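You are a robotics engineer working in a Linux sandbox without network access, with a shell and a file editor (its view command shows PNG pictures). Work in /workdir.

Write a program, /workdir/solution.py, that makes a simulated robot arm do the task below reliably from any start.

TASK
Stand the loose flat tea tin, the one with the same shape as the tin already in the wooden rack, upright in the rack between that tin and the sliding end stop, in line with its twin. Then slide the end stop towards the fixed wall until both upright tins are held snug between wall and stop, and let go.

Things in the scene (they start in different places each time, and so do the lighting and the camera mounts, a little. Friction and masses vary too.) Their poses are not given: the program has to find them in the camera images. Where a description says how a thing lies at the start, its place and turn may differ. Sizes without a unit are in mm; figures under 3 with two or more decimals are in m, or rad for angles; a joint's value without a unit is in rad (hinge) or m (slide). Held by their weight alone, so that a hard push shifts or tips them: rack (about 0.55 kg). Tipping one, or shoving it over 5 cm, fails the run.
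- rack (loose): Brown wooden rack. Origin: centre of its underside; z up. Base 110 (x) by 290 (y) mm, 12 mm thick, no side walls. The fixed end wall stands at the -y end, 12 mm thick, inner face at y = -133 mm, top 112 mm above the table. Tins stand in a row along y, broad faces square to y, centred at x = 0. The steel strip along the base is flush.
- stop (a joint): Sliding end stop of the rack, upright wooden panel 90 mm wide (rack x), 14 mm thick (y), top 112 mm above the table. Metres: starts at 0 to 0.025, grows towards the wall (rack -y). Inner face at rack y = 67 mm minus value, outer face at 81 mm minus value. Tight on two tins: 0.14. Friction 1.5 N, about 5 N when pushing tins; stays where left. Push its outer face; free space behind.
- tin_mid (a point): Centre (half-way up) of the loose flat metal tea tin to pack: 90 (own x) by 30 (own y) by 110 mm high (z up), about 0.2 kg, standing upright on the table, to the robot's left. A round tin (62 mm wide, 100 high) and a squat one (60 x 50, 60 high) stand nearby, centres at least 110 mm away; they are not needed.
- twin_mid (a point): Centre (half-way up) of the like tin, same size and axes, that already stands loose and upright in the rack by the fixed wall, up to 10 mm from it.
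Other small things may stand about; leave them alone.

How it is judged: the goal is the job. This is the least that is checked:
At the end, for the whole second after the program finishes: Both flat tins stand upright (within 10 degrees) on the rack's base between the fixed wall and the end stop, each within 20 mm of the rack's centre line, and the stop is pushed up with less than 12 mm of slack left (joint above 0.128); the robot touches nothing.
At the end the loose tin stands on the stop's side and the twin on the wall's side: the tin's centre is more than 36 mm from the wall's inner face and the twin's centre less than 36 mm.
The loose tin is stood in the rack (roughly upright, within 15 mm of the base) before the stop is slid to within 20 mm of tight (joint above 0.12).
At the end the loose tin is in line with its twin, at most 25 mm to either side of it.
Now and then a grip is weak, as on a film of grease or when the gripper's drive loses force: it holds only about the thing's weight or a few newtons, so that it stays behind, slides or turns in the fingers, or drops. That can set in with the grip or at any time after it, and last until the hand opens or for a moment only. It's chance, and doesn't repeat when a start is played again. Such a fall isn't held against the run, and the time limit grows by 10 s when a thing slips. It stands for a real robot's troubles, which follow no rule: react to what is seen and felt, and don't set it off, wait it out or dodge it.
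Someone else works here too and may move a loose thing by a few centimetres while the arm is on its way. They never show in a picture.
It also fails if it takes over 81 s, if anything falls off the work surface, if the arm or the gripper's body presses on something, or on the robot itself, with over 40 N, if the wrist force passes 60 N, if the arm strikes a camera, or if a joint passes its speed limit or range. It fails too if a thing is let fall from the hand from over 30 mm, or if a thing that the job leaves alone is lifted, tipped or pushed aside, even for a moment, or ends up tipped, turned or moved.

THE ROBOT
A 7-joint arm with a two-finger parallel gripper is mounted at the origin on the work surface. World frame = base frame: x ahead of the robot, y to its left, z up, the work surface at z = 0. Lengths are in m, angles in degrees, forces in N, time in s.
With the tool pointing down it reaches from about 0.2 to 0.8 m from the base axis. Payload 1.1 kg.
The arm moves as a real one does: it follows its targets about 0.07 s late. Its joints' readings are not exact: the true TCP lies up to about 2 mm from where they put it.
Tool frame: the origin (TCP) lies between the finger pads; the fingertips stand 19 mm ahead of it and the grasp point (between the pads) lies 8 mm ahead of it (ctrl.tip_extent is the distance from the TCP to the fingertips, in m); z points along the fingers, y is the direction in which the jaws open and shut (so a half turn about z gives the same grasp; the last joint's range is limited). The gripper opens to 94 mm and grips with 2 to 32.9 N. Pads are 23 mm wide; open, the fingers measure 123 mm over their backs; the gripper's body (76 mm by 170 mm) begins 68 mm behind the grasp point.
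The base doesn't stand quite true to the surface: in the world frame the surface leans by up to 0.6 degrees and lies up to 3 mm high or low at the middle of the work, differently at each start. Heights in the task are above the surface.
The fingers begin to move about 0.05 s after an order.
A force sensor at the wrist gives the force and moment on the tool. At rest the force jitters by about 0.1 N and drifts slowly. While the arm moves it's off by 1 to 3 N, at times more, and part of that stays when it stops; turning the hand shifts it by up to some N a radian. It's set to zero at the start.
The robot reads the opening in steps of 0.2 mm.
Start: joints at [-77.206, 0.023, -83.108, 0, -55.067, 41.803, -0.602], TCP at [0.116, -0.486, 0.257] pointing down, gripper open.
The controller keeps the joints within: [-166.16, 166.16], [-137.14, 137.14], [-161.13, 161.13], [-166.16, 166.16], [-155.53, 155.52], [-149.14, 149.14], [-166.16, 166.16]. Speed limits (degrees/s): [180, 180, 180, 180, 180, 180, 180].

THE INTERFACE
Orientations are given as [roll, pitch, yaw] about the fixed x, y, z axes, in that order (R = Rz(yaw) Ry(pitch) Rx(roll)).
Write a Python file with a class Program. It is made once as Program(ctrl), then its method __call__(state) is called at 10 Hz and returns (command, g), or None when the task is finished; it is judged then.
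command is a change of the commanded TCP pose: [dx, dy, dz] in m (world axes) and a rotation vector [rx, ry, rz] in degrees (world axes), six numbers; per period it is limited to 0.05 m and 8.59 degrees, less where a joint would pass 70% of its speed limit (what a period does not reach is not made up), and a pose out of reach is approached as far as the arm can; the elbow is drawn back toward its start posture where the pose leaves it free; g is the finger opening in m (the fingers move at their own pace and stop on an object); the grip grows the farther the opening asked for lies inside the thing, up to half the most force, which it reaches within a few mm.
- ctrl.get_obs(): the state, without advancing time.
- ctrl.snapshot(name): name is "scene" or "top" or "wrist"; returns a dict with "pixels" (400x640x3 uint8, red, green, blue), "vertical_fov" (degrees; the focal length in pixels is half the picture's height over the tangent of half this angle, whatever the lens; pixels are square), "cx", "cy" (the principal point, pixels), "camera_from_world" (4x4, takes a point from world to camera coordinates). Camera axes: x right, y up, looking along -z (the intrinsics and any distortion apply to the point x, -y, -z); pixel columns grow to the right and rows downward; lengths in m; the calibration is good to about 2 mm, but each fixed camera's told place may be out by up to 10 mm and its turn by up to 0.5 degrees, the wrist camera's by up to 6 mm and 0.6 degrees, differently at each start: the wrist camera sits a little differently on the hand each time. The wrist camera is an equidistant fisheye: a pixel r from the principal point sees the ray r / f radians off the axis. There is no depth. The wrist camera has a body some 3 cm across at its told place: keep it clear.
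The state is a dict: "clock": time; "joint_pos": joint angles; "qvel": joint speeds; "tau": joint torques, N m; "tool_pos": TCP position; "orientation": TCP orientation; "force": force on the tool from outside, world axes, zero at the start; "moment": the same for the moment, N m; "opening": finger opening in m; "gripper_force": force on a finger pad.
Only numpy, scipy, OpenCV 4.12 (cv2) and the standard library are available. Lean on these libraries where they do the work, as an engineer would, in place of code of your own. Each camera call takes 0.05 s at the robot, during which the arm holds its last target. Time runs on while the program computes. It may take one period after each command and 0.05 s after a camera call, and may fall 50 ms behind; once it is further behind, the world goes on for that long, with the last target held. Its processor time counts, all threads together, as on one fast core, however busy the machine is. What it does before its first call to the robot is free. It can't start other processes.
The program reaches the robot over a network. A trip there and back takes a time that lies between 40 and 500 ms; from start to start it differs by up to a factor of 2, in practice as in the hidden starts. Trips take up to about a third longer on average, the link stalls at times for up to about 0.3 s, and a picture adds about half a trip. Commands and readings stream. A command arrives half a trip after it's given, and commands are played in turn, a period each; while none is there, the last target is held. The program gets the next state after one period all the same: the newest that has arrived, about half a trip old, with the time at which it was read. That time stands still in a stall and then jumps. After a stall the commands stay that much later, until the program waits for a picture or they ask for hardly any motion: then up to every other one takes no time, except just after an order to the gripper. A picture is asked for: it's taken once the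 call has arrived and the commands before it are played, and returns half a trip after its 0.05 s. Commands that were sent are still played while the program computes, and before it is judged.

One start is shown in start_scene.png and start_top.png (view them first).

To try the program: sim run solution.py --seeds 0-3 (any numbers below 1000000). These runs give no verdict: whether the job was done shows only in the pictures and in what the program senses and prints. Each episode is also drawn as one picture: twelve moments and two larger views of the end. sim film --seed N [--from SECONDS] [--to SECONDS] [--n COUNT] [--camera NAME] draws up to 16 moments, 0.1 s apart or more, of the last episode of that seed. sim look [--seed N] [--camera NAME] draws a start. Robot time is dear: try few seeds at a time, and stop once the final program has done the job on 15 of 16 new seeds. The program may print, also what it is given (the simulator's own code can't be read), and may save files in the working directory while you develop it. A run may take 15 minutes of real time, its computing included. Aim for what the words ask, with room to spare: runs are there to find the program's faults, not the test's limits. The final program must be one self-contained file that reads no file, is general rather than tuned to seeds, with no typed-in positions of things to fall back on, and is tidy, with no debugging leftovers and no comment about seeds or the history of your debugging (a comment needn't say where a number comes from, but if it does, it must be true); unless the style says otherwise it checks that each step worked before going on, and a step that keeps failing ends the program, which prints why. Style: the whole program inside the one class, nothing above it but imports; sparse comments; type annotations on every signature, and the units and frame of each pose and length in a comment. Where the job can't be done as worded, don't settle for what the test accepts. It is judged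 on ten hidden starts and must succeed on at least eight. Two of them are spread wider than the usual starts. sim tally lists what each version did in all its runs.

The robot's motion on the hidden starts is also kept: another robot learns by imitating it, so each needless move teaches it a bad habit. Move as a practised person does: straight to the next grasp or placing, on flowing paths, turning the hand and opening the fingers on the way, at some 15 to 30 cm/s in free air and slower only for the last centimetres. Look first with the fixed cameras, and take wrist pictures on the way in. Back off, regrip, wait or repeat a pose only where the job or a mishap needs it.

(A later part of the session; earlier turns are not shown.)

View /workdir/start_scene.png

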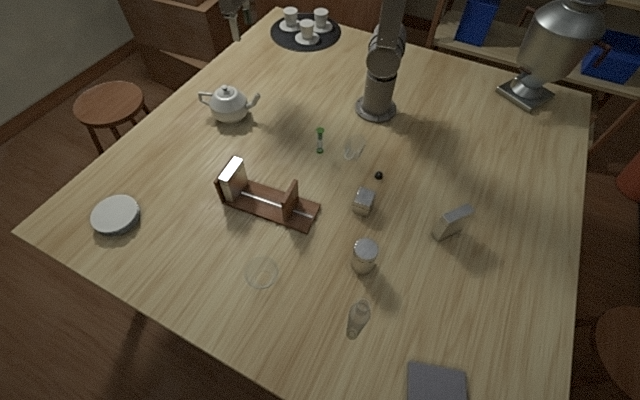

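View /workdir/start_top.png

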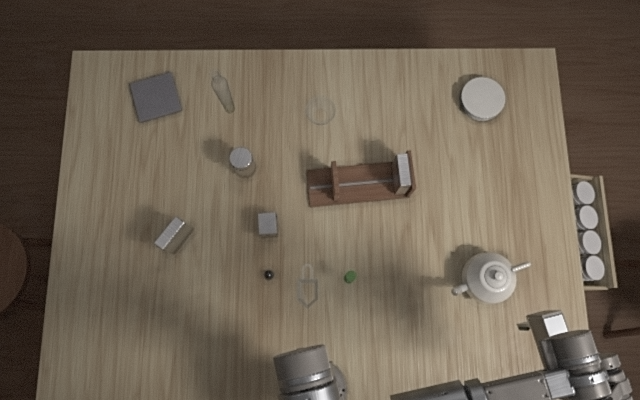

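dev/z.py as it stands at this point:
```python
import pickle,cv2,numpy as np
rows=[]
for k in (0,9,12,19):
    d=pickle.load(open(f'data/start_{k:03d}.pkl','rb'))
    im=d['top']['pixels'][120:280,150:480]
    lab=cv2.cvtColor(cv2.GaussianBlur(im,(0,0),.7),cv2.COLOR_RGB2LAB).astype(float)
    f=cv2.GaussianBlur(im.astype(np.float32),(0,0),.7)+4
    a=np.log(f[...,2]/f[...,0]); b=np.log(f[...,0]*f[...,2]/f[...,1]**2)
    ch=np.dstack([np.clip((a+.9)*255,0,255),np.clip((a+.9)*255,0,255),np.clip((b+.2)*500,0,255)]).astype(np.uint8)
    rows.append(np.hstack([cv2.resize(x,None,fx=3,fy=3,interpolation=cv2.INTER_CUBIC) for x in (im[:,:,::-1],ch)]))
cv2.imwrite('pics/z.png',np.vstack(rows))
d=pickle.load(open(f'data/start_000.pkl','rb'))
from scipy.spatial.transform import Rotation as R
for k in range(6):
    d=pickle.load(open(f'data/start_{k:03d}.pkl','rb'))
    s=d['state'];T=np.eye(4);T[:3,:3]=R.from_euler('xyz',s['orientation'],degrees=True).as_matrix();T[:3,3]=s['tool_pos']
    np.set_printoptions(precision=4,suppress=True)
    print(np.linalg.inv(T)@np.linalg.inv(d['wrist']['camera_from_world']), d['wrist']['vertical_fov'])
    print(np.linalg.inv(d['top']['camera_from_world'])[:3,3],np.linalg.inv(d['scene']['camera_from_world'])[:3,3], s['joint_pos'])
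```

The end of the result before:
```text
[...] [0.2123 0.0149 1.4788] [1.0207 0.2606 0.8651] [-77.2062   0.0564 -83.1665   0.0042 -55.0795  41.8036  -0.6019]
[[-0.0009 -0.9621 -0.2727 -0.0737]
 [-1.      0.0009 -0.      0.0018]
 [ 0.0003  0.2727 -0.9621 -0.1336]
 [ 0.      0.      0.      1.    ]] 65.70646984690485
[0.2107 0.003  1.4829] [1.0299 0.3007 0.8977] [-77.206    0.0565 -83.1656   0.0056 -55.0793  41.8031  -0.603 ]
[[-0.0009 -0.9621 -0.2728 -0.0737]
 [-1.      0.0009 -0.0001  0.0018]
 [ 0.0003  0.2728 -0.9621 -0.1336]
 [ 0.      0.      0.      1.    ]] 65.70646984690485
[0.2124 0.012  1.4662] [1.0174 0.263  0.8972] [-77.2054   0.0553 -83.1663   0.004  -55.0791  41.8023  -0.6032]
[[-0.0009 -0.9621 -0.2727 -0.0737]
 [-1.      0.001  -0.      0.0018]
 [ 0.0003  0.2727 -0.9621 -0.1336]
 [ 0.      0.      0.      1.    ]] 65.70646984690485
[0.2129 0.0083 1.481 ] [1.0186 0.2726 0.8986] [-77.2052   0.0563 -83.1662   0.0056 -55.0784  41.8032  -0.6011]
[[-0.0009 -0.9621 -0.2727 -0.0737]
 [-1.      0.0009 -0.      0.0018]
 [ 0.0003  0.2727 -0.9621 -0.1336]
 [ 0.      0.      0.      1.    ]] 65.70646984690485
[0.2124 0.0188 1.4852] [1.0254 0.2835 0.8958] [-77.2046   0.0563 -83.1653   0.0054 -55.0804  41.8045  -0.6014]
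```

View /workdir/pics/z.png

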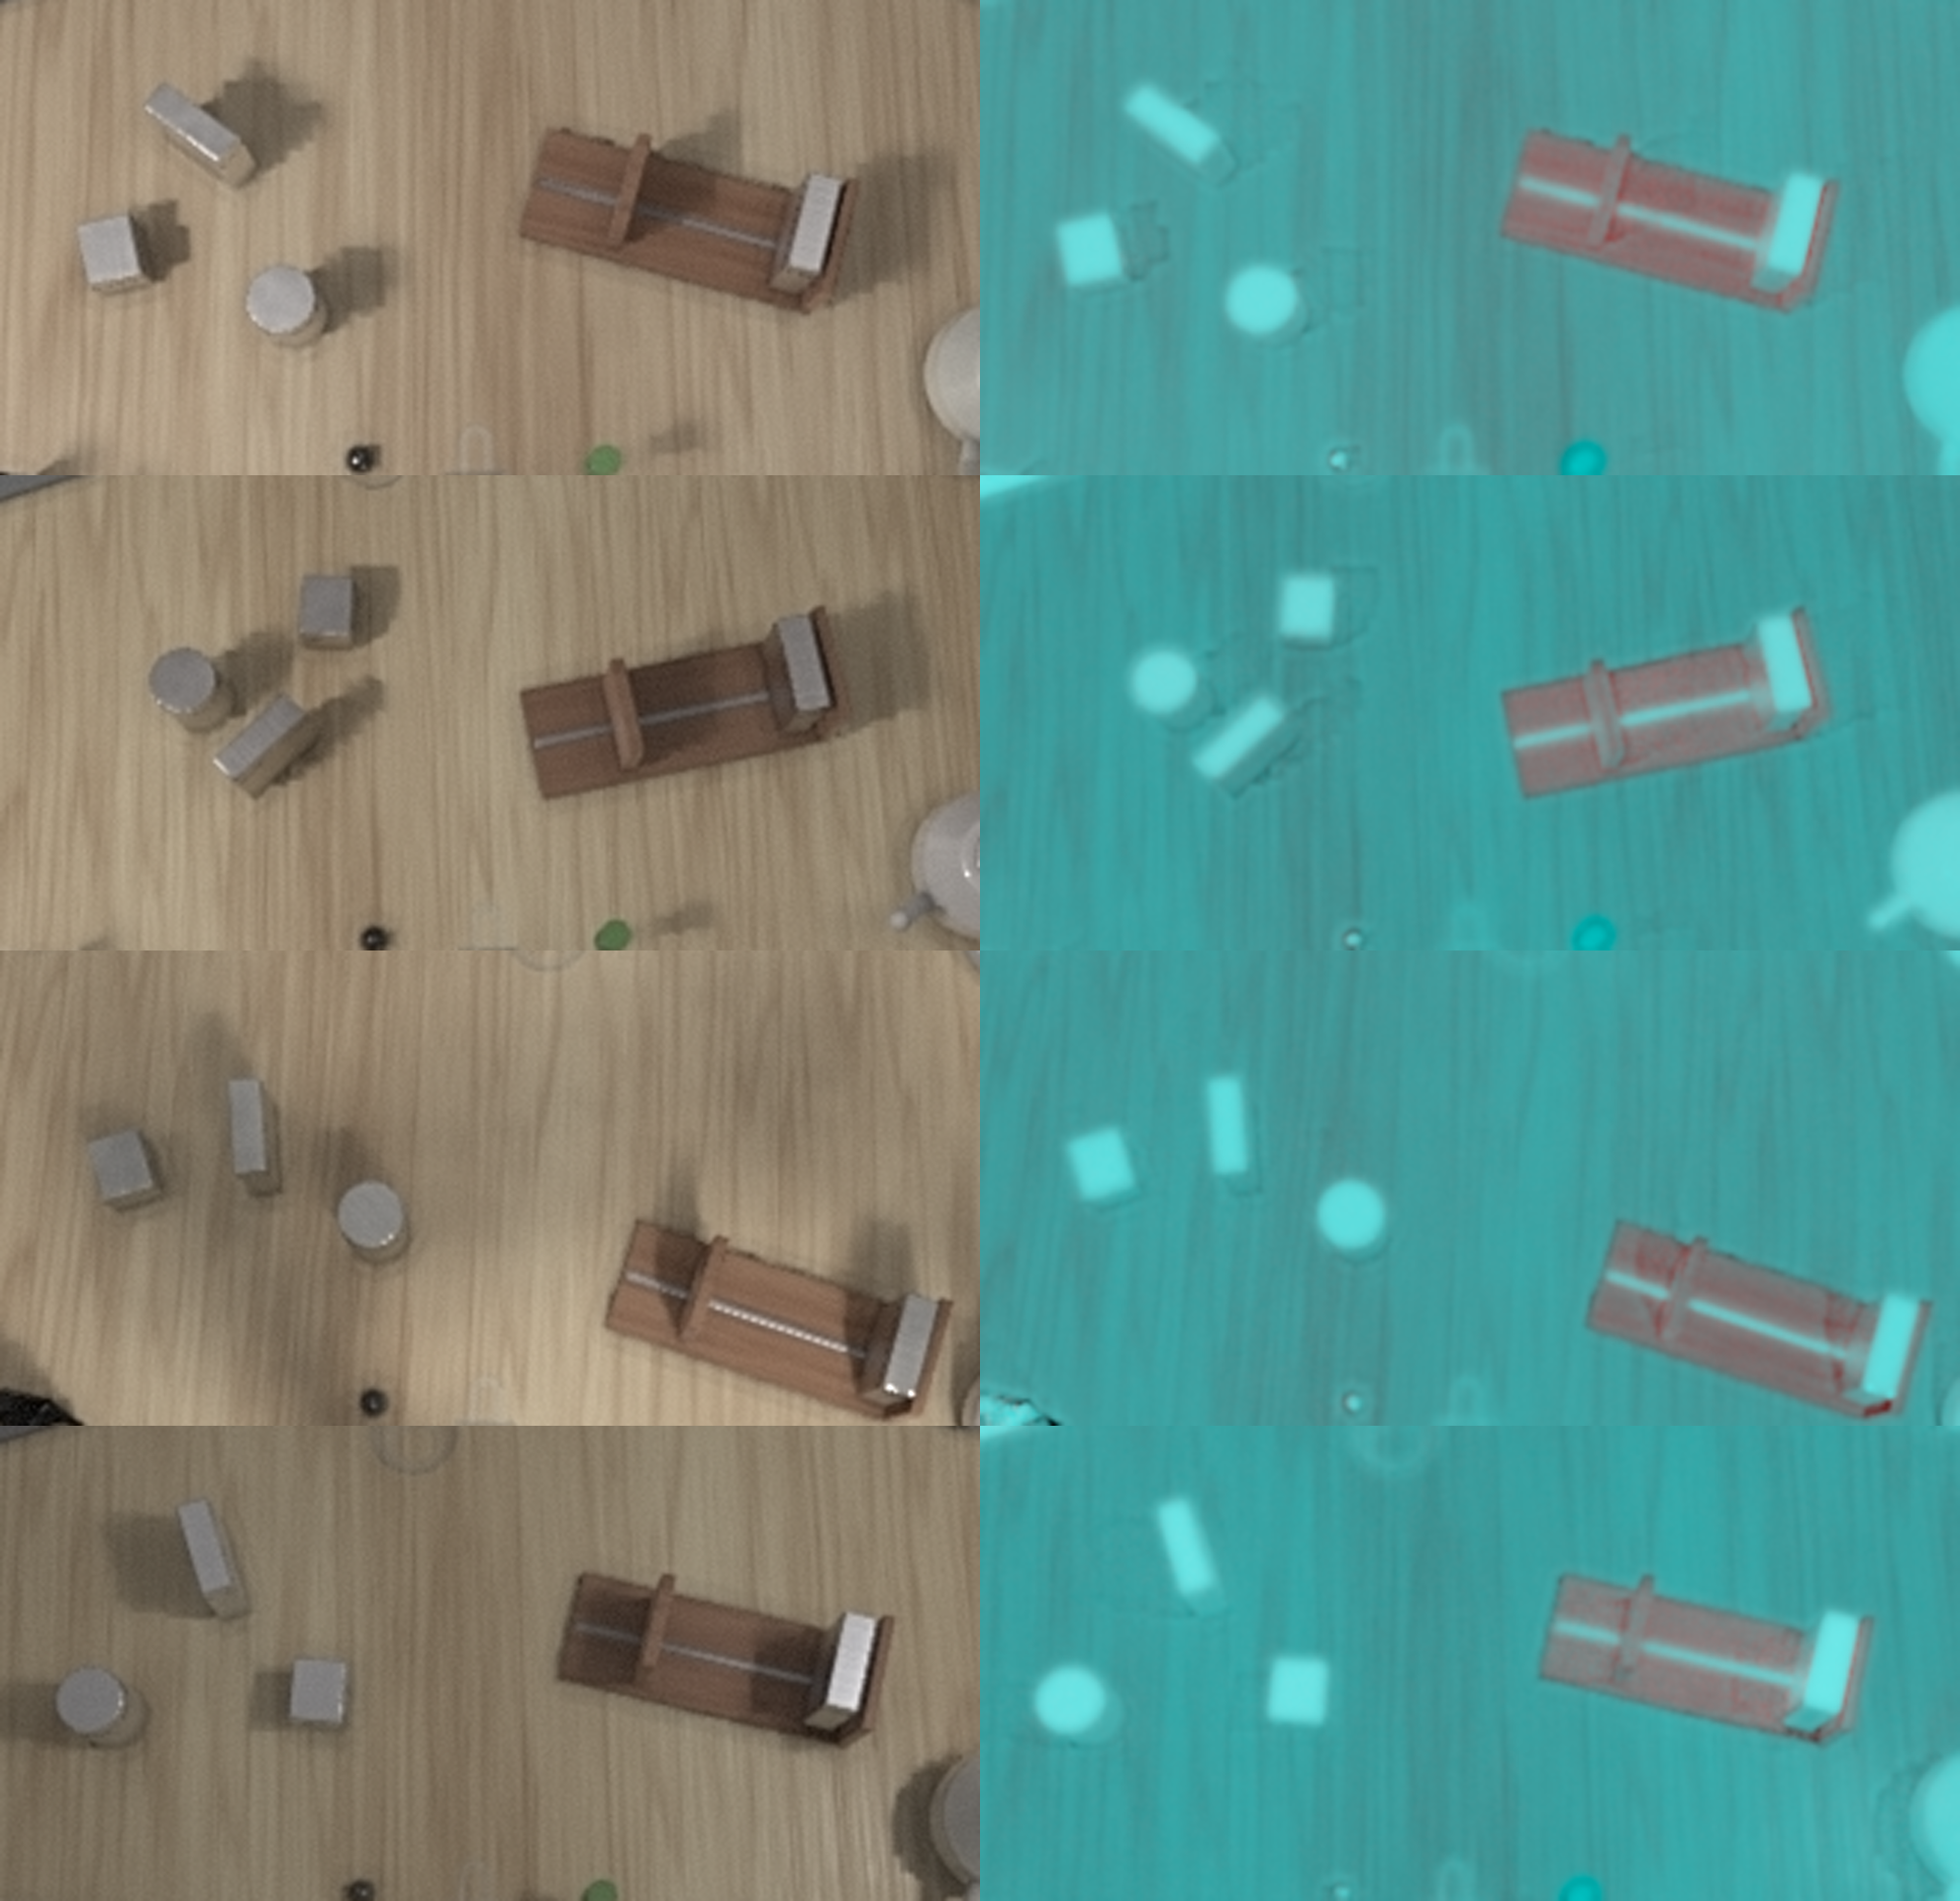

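```bash
cd /workdir; cat > dev/explore.py <<'E'
import numpy as np, pickle
from scipy.spatial.transform import Rotation as R
class Program:
    def __init__(self, ctrl):
        self.c=ctrl; self.gen=self.run(); self.log=[]; self.pics=[]; self.g=.094
    def __call__(self,s):
        self.s=s
        if not self.log:
            self.p=s['tool_pos'].copy(); self.r=R.from_euler('xyz',s['orientation'],degrees=True)
        self.log.append((s,self.p.copy(),self.r.as_quat(),self.g))
        o=next(self.gen,None)
        if o is None: pickle.dump((self.log,self.pics),open('/workdir/data/explore.pkl','wb'))
        return o
    def go(self,p,e,T):
        p0,r0=self.p,self.r; w=(R.from_euler('xyz',e,degrees=True)*r0.inv()).as_rotvec(); n=int(T*10)
        for i in range(1,n+1):
            u=i/n;u=u*u*(3-2*u)
            q=p0+u*(np.array(p)-p0); r=R.from_rotvec(u*w)*r0
            c=np.r_[q-self.p,(r*self.r.inv()).as_rotvec(degrees=True)]; self.p,self.r=q,r
            yield c,self.g
    def wait(self,n):
        for _ in range(n): yield np.zeros(6),self.g
    def snap(self,*names):
        self.pics.append({n:self.c.snapshot(n) for n in names}|{'state':self.c.get_obs()})
    def run(self):
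        yield from self.go([.42,-.1,.27],[180,0,165],2.5); self.snap('wrist')
        yield from self.go([.55,.3,.24],[180,0,180],2.5); self.snap('wrist','top')
        yield from self.go([.62,.2,.42],[180,-25,190],2); yield from self.wait(4); self.snap('wrist','scene')
        self.g=.03; yield from self.wait(12); self.snap('wrist','scene')
        self.g=.0; yield from self.wait(8); self.snap('wrist','scene')
        yield from self.go([.62,.2,.42],[180,0,100],2); yield from self.wait(4); self.snap('wrist','scene')
        yield from self.go([.45,-.1,.22],[180,0,180],2.5); yield from self.wait(4); self.snap('wrist','scene','top')
E
sim run dev/explore.py --seeds 0; cat > dev/z.py <<'E'
import pickle,cv2,numpy as np
np.set_printoptions(precision=4,suppress=True,linewidth=200)
log,pics=pickle.load(open('data/explore.pkl','rb'))
ims=[p['wrist']['pixels'] for p in pics]+[pics[1]['top']['pixels'],pics[-1]['top']['pixels']]
cv2.imwrite('pics/z.png',np.vstack([np.hstack(ims[i:i+3]) for i in range(0,9,3)])[:,:,::-1])
ims=[]
for p in pics[2:6]:
    s=p['scene'];q=s['camera_from_world']@np.r_[p['state']['tool_pos'],1];f=200/np.tan(np.radians(s['vertical_fov']/2))
    u,v=s['cx']+f*q[0]/-q[2],s['cy']+f*q[1]/q[2]; print(u,v,-q[2]/f)
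    ims.append(cv2.resize(cv2.getRectSubPix(s['pixels'],(200,200),(u,v-55)),None,fx=4,fy=4,interpolation=cv2.INTER_CUBIC))
cv2.imwrite('pics/z2.png',(255*(np.vstack([np.hstack(ims[:2]),np.hstack(ims[2:])])[:,:,::-1]/255)**.7).astype(np.uint8))
for s,p,r,g in log[::3]: print('%.2f'%s['clock'],p,s['tool_pos']-p,s['force'].round(1),g,round(s['opening'],4),s['joint_pos'].round(0))
E
python3 dev/z.py
```

View /workdir/pics/z.png

View /workdir/pics/z2.png

```text
seed 0: ran (20.05 s)
  peaks (forces smoothed over 0.04 s; joint_speed as a share of its limit): {'wrist_N': 0.72, 'joint_speed': 0.68}
seed 0 drawn, picture: /workdir/pics/film_25_0.png
1 run
378.9043057654893 177.5750525025587 0.0018630242892854467
378.8841753862438 177.58721026567974 0.0018645854715298538
378.9620770124587 177.36247918056105 0.0018622537254783375
378.8137102462212 177.4249841950869 0.0018634773768289195
0.00 [ 0.1158 -0.486   0.2567] [0. 0. 0.] [0. 0. 0.] 0.094 0.094 [-77.   0. -83.   0. -55.  42.  -1.]
0.22 [ 0.1279 -0.4707  0.2572] [-0.0121 -0.0153 -0.0002] [-0.2  0.1 -0.3] 0.094 0.094 [-77.   0. -83.   0. -55.  42.  -1.]
0.52 [ 0.1599 -0.43    0.2586] [-0.0288 -0.0369  0.0001] [-0.4 -0.1 -0.8] 0.094 0.094 [-75.  -2. -85.   0. -56.  41.  -1.]
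0.82 [ 0.2057 -0.3719  0.2606] [-0.0385 -0.0491 -0.0004] [-1.6 -0.5  0.3] 0.094 0.094 [-69.  -8. -90.   0. -58.  40.  -3.]
1.12 [ 0.2588 -0.3046  0.2629] [-0.0444 -0.0564 -0.0005] [-0.6  0.9 -0.1] 0.094 0.094 [-60. -13. -94.   0. -60.  39.  -3.]
1.43 [ 0.3129 -0.2359  0.2653] [-0.0436 -0.0554 -0.0004] [-0.2 -1.3 -0.7] 0.094 0.094 [-48. -17. -96.   0. -62.  38.  -3.]
1.71 [ 0.3618 -0.1738  0.2675] [-0.0434 -0.0548 -0.0009] [ 0.2  0.3 -0.3] 0.094 0.094 [-36. -18. -97.   0. -63.  38.  -1.]
2.03 [ 0.3991 -0.1265  0.2691] [-0.0332 -0.0351 -0.0016] [0.3 0.5 0.1] 0.094 0.094 [-25. -16. -96.   0. -62.  39.   0.]
2.33 [ 0.4186 -0.1018  0.2699] [-0.0193 -0.0174 -0.001 ] [-1.   0.8  0.4] 0.094 0.094 [-17. -13. -93.   0. -61.  39.   1.]
2.93 [ 0.4224 -0.0927  0.2695] [-0.0025 -0.007   0.0013] [-1.2 -0.3 -0.3] 0.094 0.094 [-14. -11. -91.   0. -60.  40.   1.]
3.24 [ 0.4335 -0.0584  0.2669] [-0.0089 -0.0276  0.0028] [-1.  -1.2  0.3] 0.094 0.094 [-12. -11. -91.   0. -60.  40.   2.]
3.53 [ 0.4514 -0.0033  0.2628] [-0.0143 -0.0439  0.0041] [-0.6 -0.4 -1.7] 0.094 0.094 [ -7. -10. -91.   0. -59.  40.   6.]
3.83 [0.4734 0.0642 0.2577] [-0.0169 -0.053   0.0048] [-0.4 -0.9  0.5] 0.094 0.094 [  1.  -7. -89.   0. -58.  40.  12.]
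4.13 [0.4966 0.1358 0.2523] [-0.0192 -0.0591  0.0051] [-1.5 -3.8 -0.5] 0.094 0.094 [  8.  -3. -86.   0. -56.  41.  17.]
4.43 [0.5186 0.2033 0.2472] [-0.0179 -0.0552  0.0048] [-2.3 -0.4 -0.2] 0.094 0.094 [ 16.   4. -80.   0. -54.  42.  22.]
4.73 [0.5365 0.2584 0.2431] [-0.0146 -0.0441  0.0038] [-0.7 -1.3  0.9] 0.094 0.094 [ 22.  10. -74.   0. -51.  45.  25.]
5.03 [0.5476 0.2927 0.2405] [-0.0091 -0.0261  0.0022] [-0.9 -1.  -0.6] 0.094 0.094 [ 26.  16. -68.   0. -49.  47.  27.]
5.90 [0.5505 0.2993 0.2413] [-0.0006  0.0006 -0.0006] [-1.4 -0.7 -0.1] 0.094 0.094 [ 28.  21. -63.  -0. -47.  49.  28.]
6.20 [0.5573 0.2896 0.2587] [-0.0062  0.0097 -0.0121] [-1.8 -0.3 -0.1] 0.094 0.094 [ 28.  21. -62.  -0. -47.  50.  27.]
6.50 [0.5697 0.2718 0.2907] [-0.0092  0.015  -0.0233] [-3.  -1.  -0.7] 0.094 0.094 [ 26.  24. -56.   1. -47.  56.  25.]
6.80 [0.585 0.25  0.33 ] [-0.0118  0.0172 -0.0282] [-2.1 -1.1 -0.6] 0.094 0.094 [ 23.  30. -46.   2. -47.  66.  21.]
7.09 [0.6003 0.2282 0.3693] [-0.013   0.0171 -0.0287] [-2.2 -0.1  1. ] 0.094 0.094 [ 21.  37. -32.   3. -46.  79.  17.]
7.39 [0.6127 0.2104 0.4013] [-0.0109  0.0142 -0.0234] [-2.  -0.1  2. ] 0.094 0.094 [ 18.  47. -16.   4. -39.  97.  13.]
7.68 [0.6195 0.2007 0.4187] [-0.0061  0.0079 -0.0112] [-2.4 -0.7  0.7] 0.094 0.094 [ 17.  57.  -1.   4. -22. 122.  11.]
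8.00 [0.62 0.2  0.42] [-0.0048  0.0012 -0.0025] [-2.  -1.   0.5] 0.094 0.094 [ 16.  61.   1.   4.  -0. 143.   9.]
8.88 [0.62 0.2  0.42] [-0.0047 -0.0009 -0.0028] [-1.6 -0.9  0.2] 0.03 0.094 [ 16.  61.   0.   4.  -0. 143.   9.]
9.18 [0.62 0.2  0.42] [-0.0048 -0.0009 -0.0033] [-1.8 -0.9  0.4] 0.03 0.0602 [ 16.  61.  -0.   4.  -0. 143.   9.]
9.45 [0.62 0.2  0.42] [-0.0048 -0.0009 -0.0033] [-1.7 -0.9  0.4] 0.03 0.0303 [ 16.  61.  -0.   4.  -0. 143.   9.]
9.78 [0.62 0.2  0.42] [-0.0047 -0.0009 -0.0034] [-1.6 -0.9  0.5] 0.03 0.0301 [ 16.  61.  -0.   4.  -0. 143.   9.]
10.66 [0.62 0.2  0.42] [-0.0048 -0.0009 -0.0035] [-1.3 -1.3  0.8] 0.0 0.0301 [ 16.  61.  -0.   4.  -0. 143.   9.]
10.95 [0.62 0.2  0.42] [-0.0048 -0.0009 -0.0035] [-1.6 -1.   0.7] 0.0 0.0028 [ 16.  61.  -0.   4.  -0. 143.   9.]
11.23 [0.62 0.2  0.42] [-0.0048 -0.0009 -0.0031] [-1.7 -0.8  0.4] 0.0 0.0004 [ 16.  61.   0.   4.  -0. 143.   9.]
12.13 [0.62 0.2  0.42] [-0.0049 -0.001  -0.0025] [-1.  -0.9 -0.5] 0.0 0.0004 [ 16.  61.   0.   4.  -0. 143.   9.]
12.43 [0.62 0.2  0.42] [-0.0033 -0.0017 -0.0004] [-2.  -0.2  0.2] 0.0 0.0004 [ 16.  55.  -8.   5.  -4. 135.  14.]
12.73 [0.62 0.2  0.42] [-0.0029 -0.0019 -0.0001] [-1.7 -0.9  0.6] 0.0 0.0004 [ 15.  47. -18.   6. -11. 123.  28.]
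13.04 [0.62 0.2  0.42] [-0.0026 -0.0021  0.0006] [-0.5 -0.8  0.6] 0.0 0.0004 [ 15.  39. -28.   7. -15. 111.  46.]
13.34 [0.62 0.2  0.42] [-0.0018 -0.0043  0.0015] [-0.3 -0.   0.2] 0.0 0.0004 [ 15.  32. -36.   6. -19. 101.  65.]
13.62 [0.62 0.2  0.42] [-0.0009 -0.0072  0.002 ] [-0.9  0.5 -1.1] 0.0 0.0004 [ 15.  27. -40.   3. -22.  93.  81.]
13.91 [0.62 0.2  0.42] [-0.001  -0.0071  0.002 ] [-0.8 -0.1  0.2] 0.0 0.0004 [ 17.  25. -43.   1. -24.  88.  93.]
14.24 [0.62 0.2  0.42] [-0.0036 -0.0043 -0.0012] [-0.4  0.1 -0.2] 0.0 0.0004 [ 17.  24. -43.  -0. -27.  85.  98.]
15.08 [0.6169 0.1945 0.4164] [-0.0016  0.0043  0.0005] [-0.3  0.3  0.1] 0.0 0.0004 [ 18.  25. -42.  -1. -30.  83.  98.]
15.38 [0.6023 0.1688 0.3992] [0.0081 0.0261 0.0095] [ 0.4 -0.5  0.2] 0.0 0.0004 [ 18.  24. -44.  -1. -32.  80.  94.]
15.68 [0.5789 0.1275 0.3717] [0.0146 0.0379 0.0181] [ 1.3  0.1 -0.4] 0.0 0.0004 [ 15.  18. -52.  -1. -36.  74.  84.]
15.97 [0.5502 0.0769 0.3379] [0.0188 0.0441 0.0231] [-0.3  0.9 -0.7] 0.0 0.0004 [ 12.  11. -63.  -1. -39.  67.  69.]
16.27 [0.5198 0.0231 0.3021] [0.0204 0.0451 0.0248] [-0.4 -1.8 -1.2] 0.0 0.0004 [  7.   4. -73.  -1. -43.  60.  50.]
16.57 [ 0.4911 -0.0275  0.2683] [0.02   0.0423 0.0241] [-1.9 -0.9 -0.6] 0.0 0.0004 [  1.  -1. -82.  -1. -45.  54.  31.]
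16.88 [ 0.4677 -0.0688  0.2408] [0.0163 0.0342 0.0198] [-0.5 -0.8  0.6] 0.0 0.0004 [ -4.  -5. -89.  -1. -47.  49.  12.]
17.15 [ 0.4531 -0.0945  0.2236] [0.0103 0.0232 0.0127] [-1.9  0.6  1. ] 0.0 0.0004 [ -9.  -7. -94.  -0. -48.  45.  -2.]
17.48 [ 0.45 -0.1   0.22] [-0.001   0.0031 -0.0004] [-1.  -0.3 -1.2] 0.0 0.0004 [-13.  -8. -96.  -0. -49.  42. -12.]
17.77 [ 0.45 -0.1   0.22] [-0.0043 -0.0005 -0.0032] [-1.9 -0.3 -0.6] 0.0 0.0004 [-13.  -8. -97.   0. -50.  42. -13.]
```

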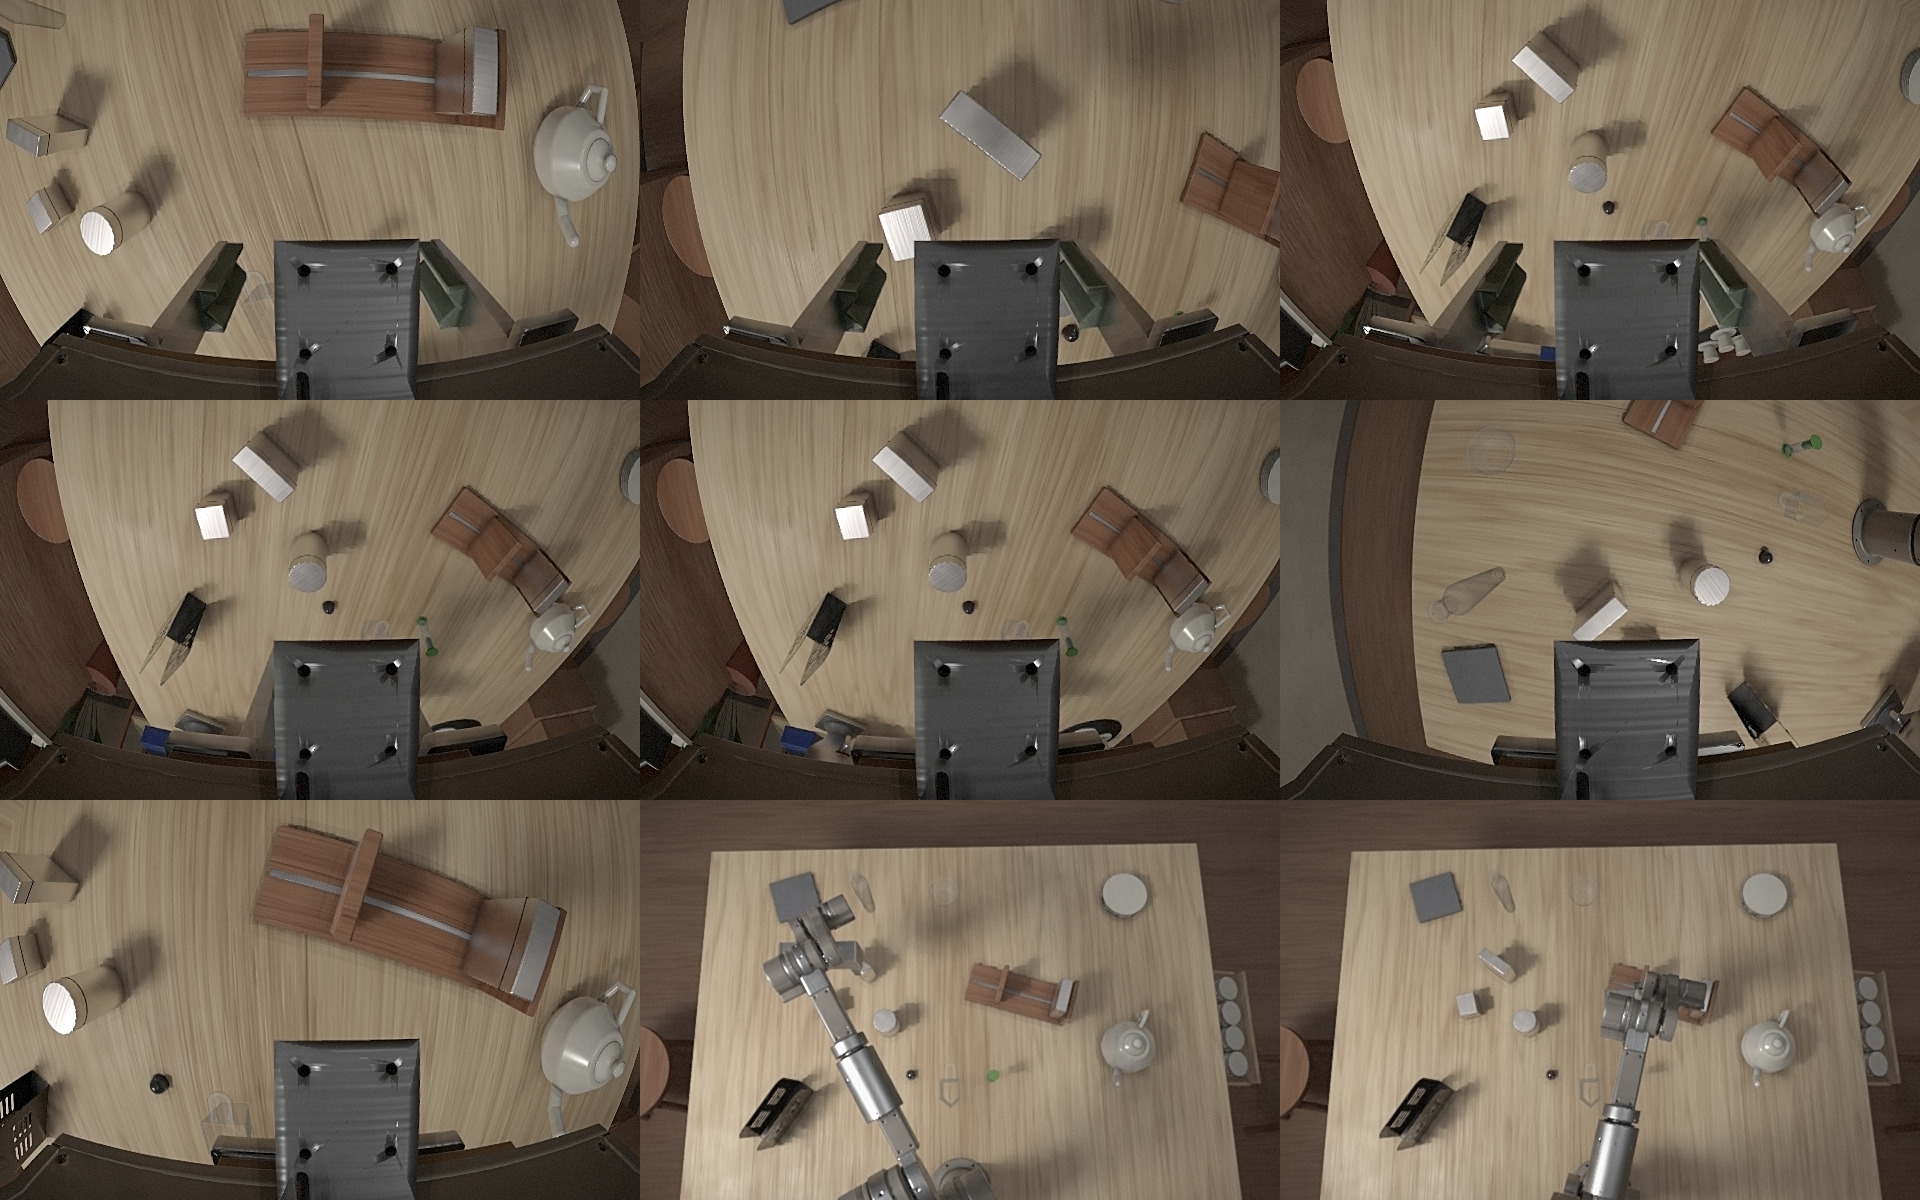

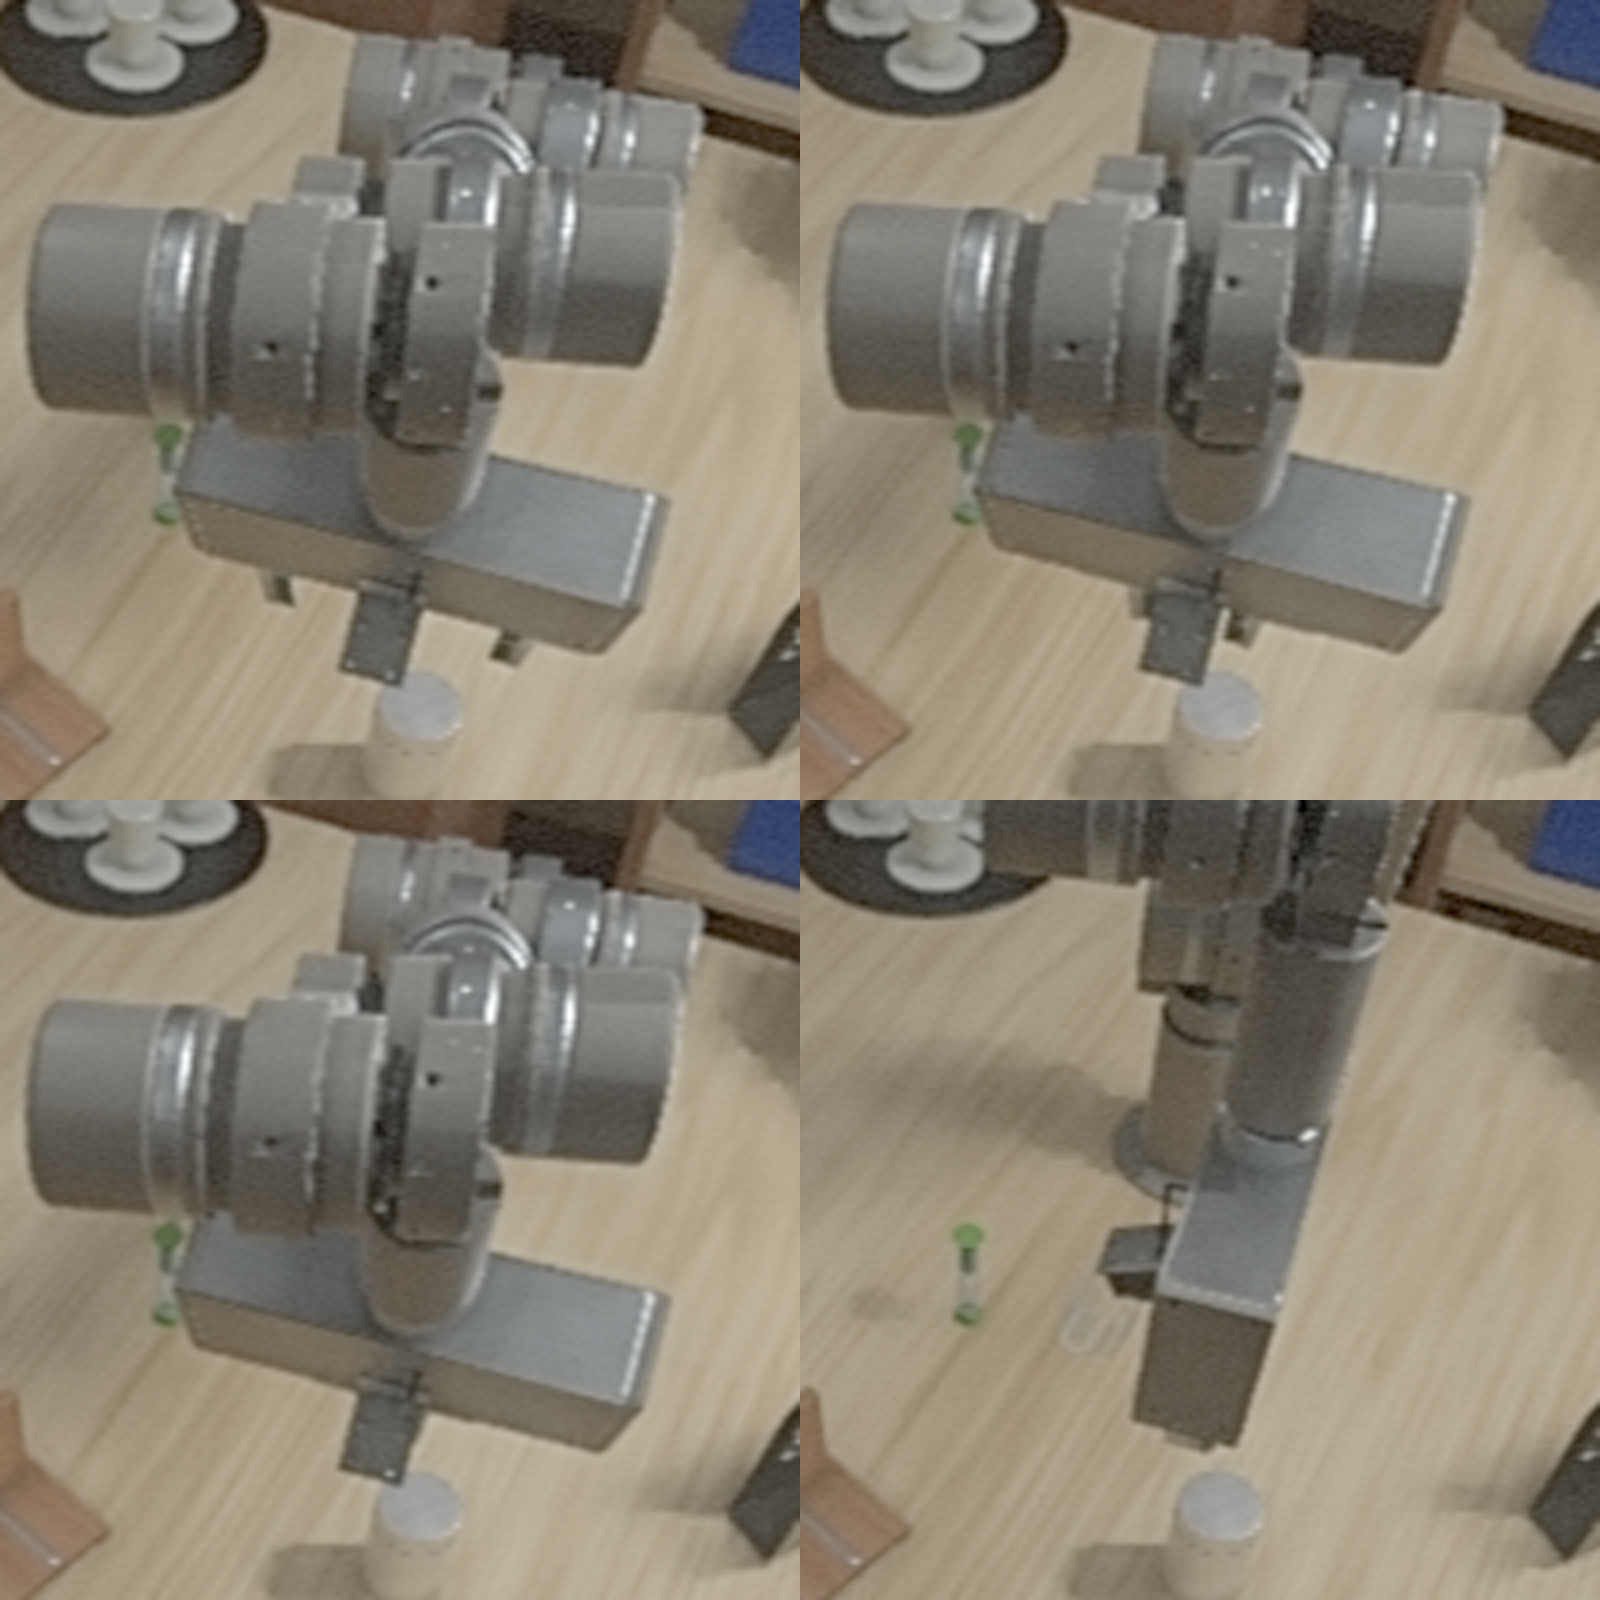

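```bash
cd /workdir; cat > dev/z.py <<'E'
import pickle,cv2,numpy as np
ims=[]
for k in range(24):
    im=pickle.load(open(f'data/start_{k:03d}.pkl','rb'))['wrist']['pixels'][205:285,160:480]
    ims.append(cv2.resize(im,None,fx=2,fy=2,interpolation=cv2.INTER_CUBIC))
a=np.vstack([np.hstack(ims[i:i+3]) for i in range(0,24,3)])
im=pickle.load(open(f'data/start_001.pkl','rb'))['wrist']['pixels'][220:360,60:540]
cv2.imwrite('pics/z.png',np.vstack([a,(255*(cv2.resize(im,None,fx=4,fy=4,interpolation=cv2.INTER_CUBIC)/255)**.6).astype(np.uint8)])[:,:,::-1])
E
python3 dev/z.py
cat > dev/kin.py <<'E'
import pickle,numpy as np
from scipy.spatial.transform import Rotation as R
np.set_printoptions(precision=4,suppress=True,linewidth=200)
log,_=pickle.load(open('data/explore.pkl','rb'))
Q=np.radians([l[0]['joint_pos'] for l in log]);P=np.array([l[0]['tool_pos'] for l in log]);O=R.from_euler('xyz',[l[0]['orientation'] for l in log],degrees=True)
import itertools
best=[]
for s4,s7 in itertools.product((1,-1),(1,-1)):
  for ax4 in 'zx':
    ax=[('z',1),('y',1),('y',-1),(ax4,s4),('y',-1),('y',1),('z',s7)]
    Rs=[];r=R.identity(len(Q))
    for i,(a,s) in enumerate(ax): r=r*R.from_euler(a,s*Q[:,i]);Rs.append(r.as_matrix())
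    d=r.inv()*O; e=(d*d.mean().inv()).magnitude().max()
    A=np.concatenate(Rs,2).reshape(-1,21); x=np.linalg.lstsq(A,P.ravel(),rcond=1e-5)[0]
    print(s4,s7,ax4,e,d.mean().as_euler('xyz',degrees=True),np.abs(A@x-P.ravel()).max()); 
    if e<.01: print(x.reshape(7,3))
E
python3 dev/kin.py
```

View /workdir/pics/z.png

```text
1 1 z 1.2776536427146967e-15 [ 0. -0. -0.] 2.0816681711721685e-15
[[-0.      0.0036  0.2528]
 [-0.      0.0036  0.325 ]
 [-0.      0.0036  0.2105]
 [ 0.     -0.0019  0.2105]
 [-0.     -0.0019  0.1228]
 [-0.     -0.0019  0.1396]
 [ 0.      0.      0.1396]]
1 1 x 0.1353193797575216 [ 0.1514  0.1073 -2.2214] 0.00983194668282511
1 -1 z 2.8871041193093774 [ 0.      0.     29.7579] 1.1102230246251565e-15
1 -1 x 2.950617522867392 [ 0.1467  0.0468 26.8056] 0.010734384249792173
-1 1 z 0.19876663253443322 [-1.881   0.7264 -2.3263] 0.010850748795640908
-1 1 x 0.14424933245032706 [-2.0201  0.6586 -0.1043] 0.005732975443312777
-1 -1 z 2.9507268479922355 [-2.4021  0.5664 26.5315] 0.011866689076707126
-1 -1 x 2.887672948898956 [-2.526   0.5829 29.4774] 0.00572682407798325
```

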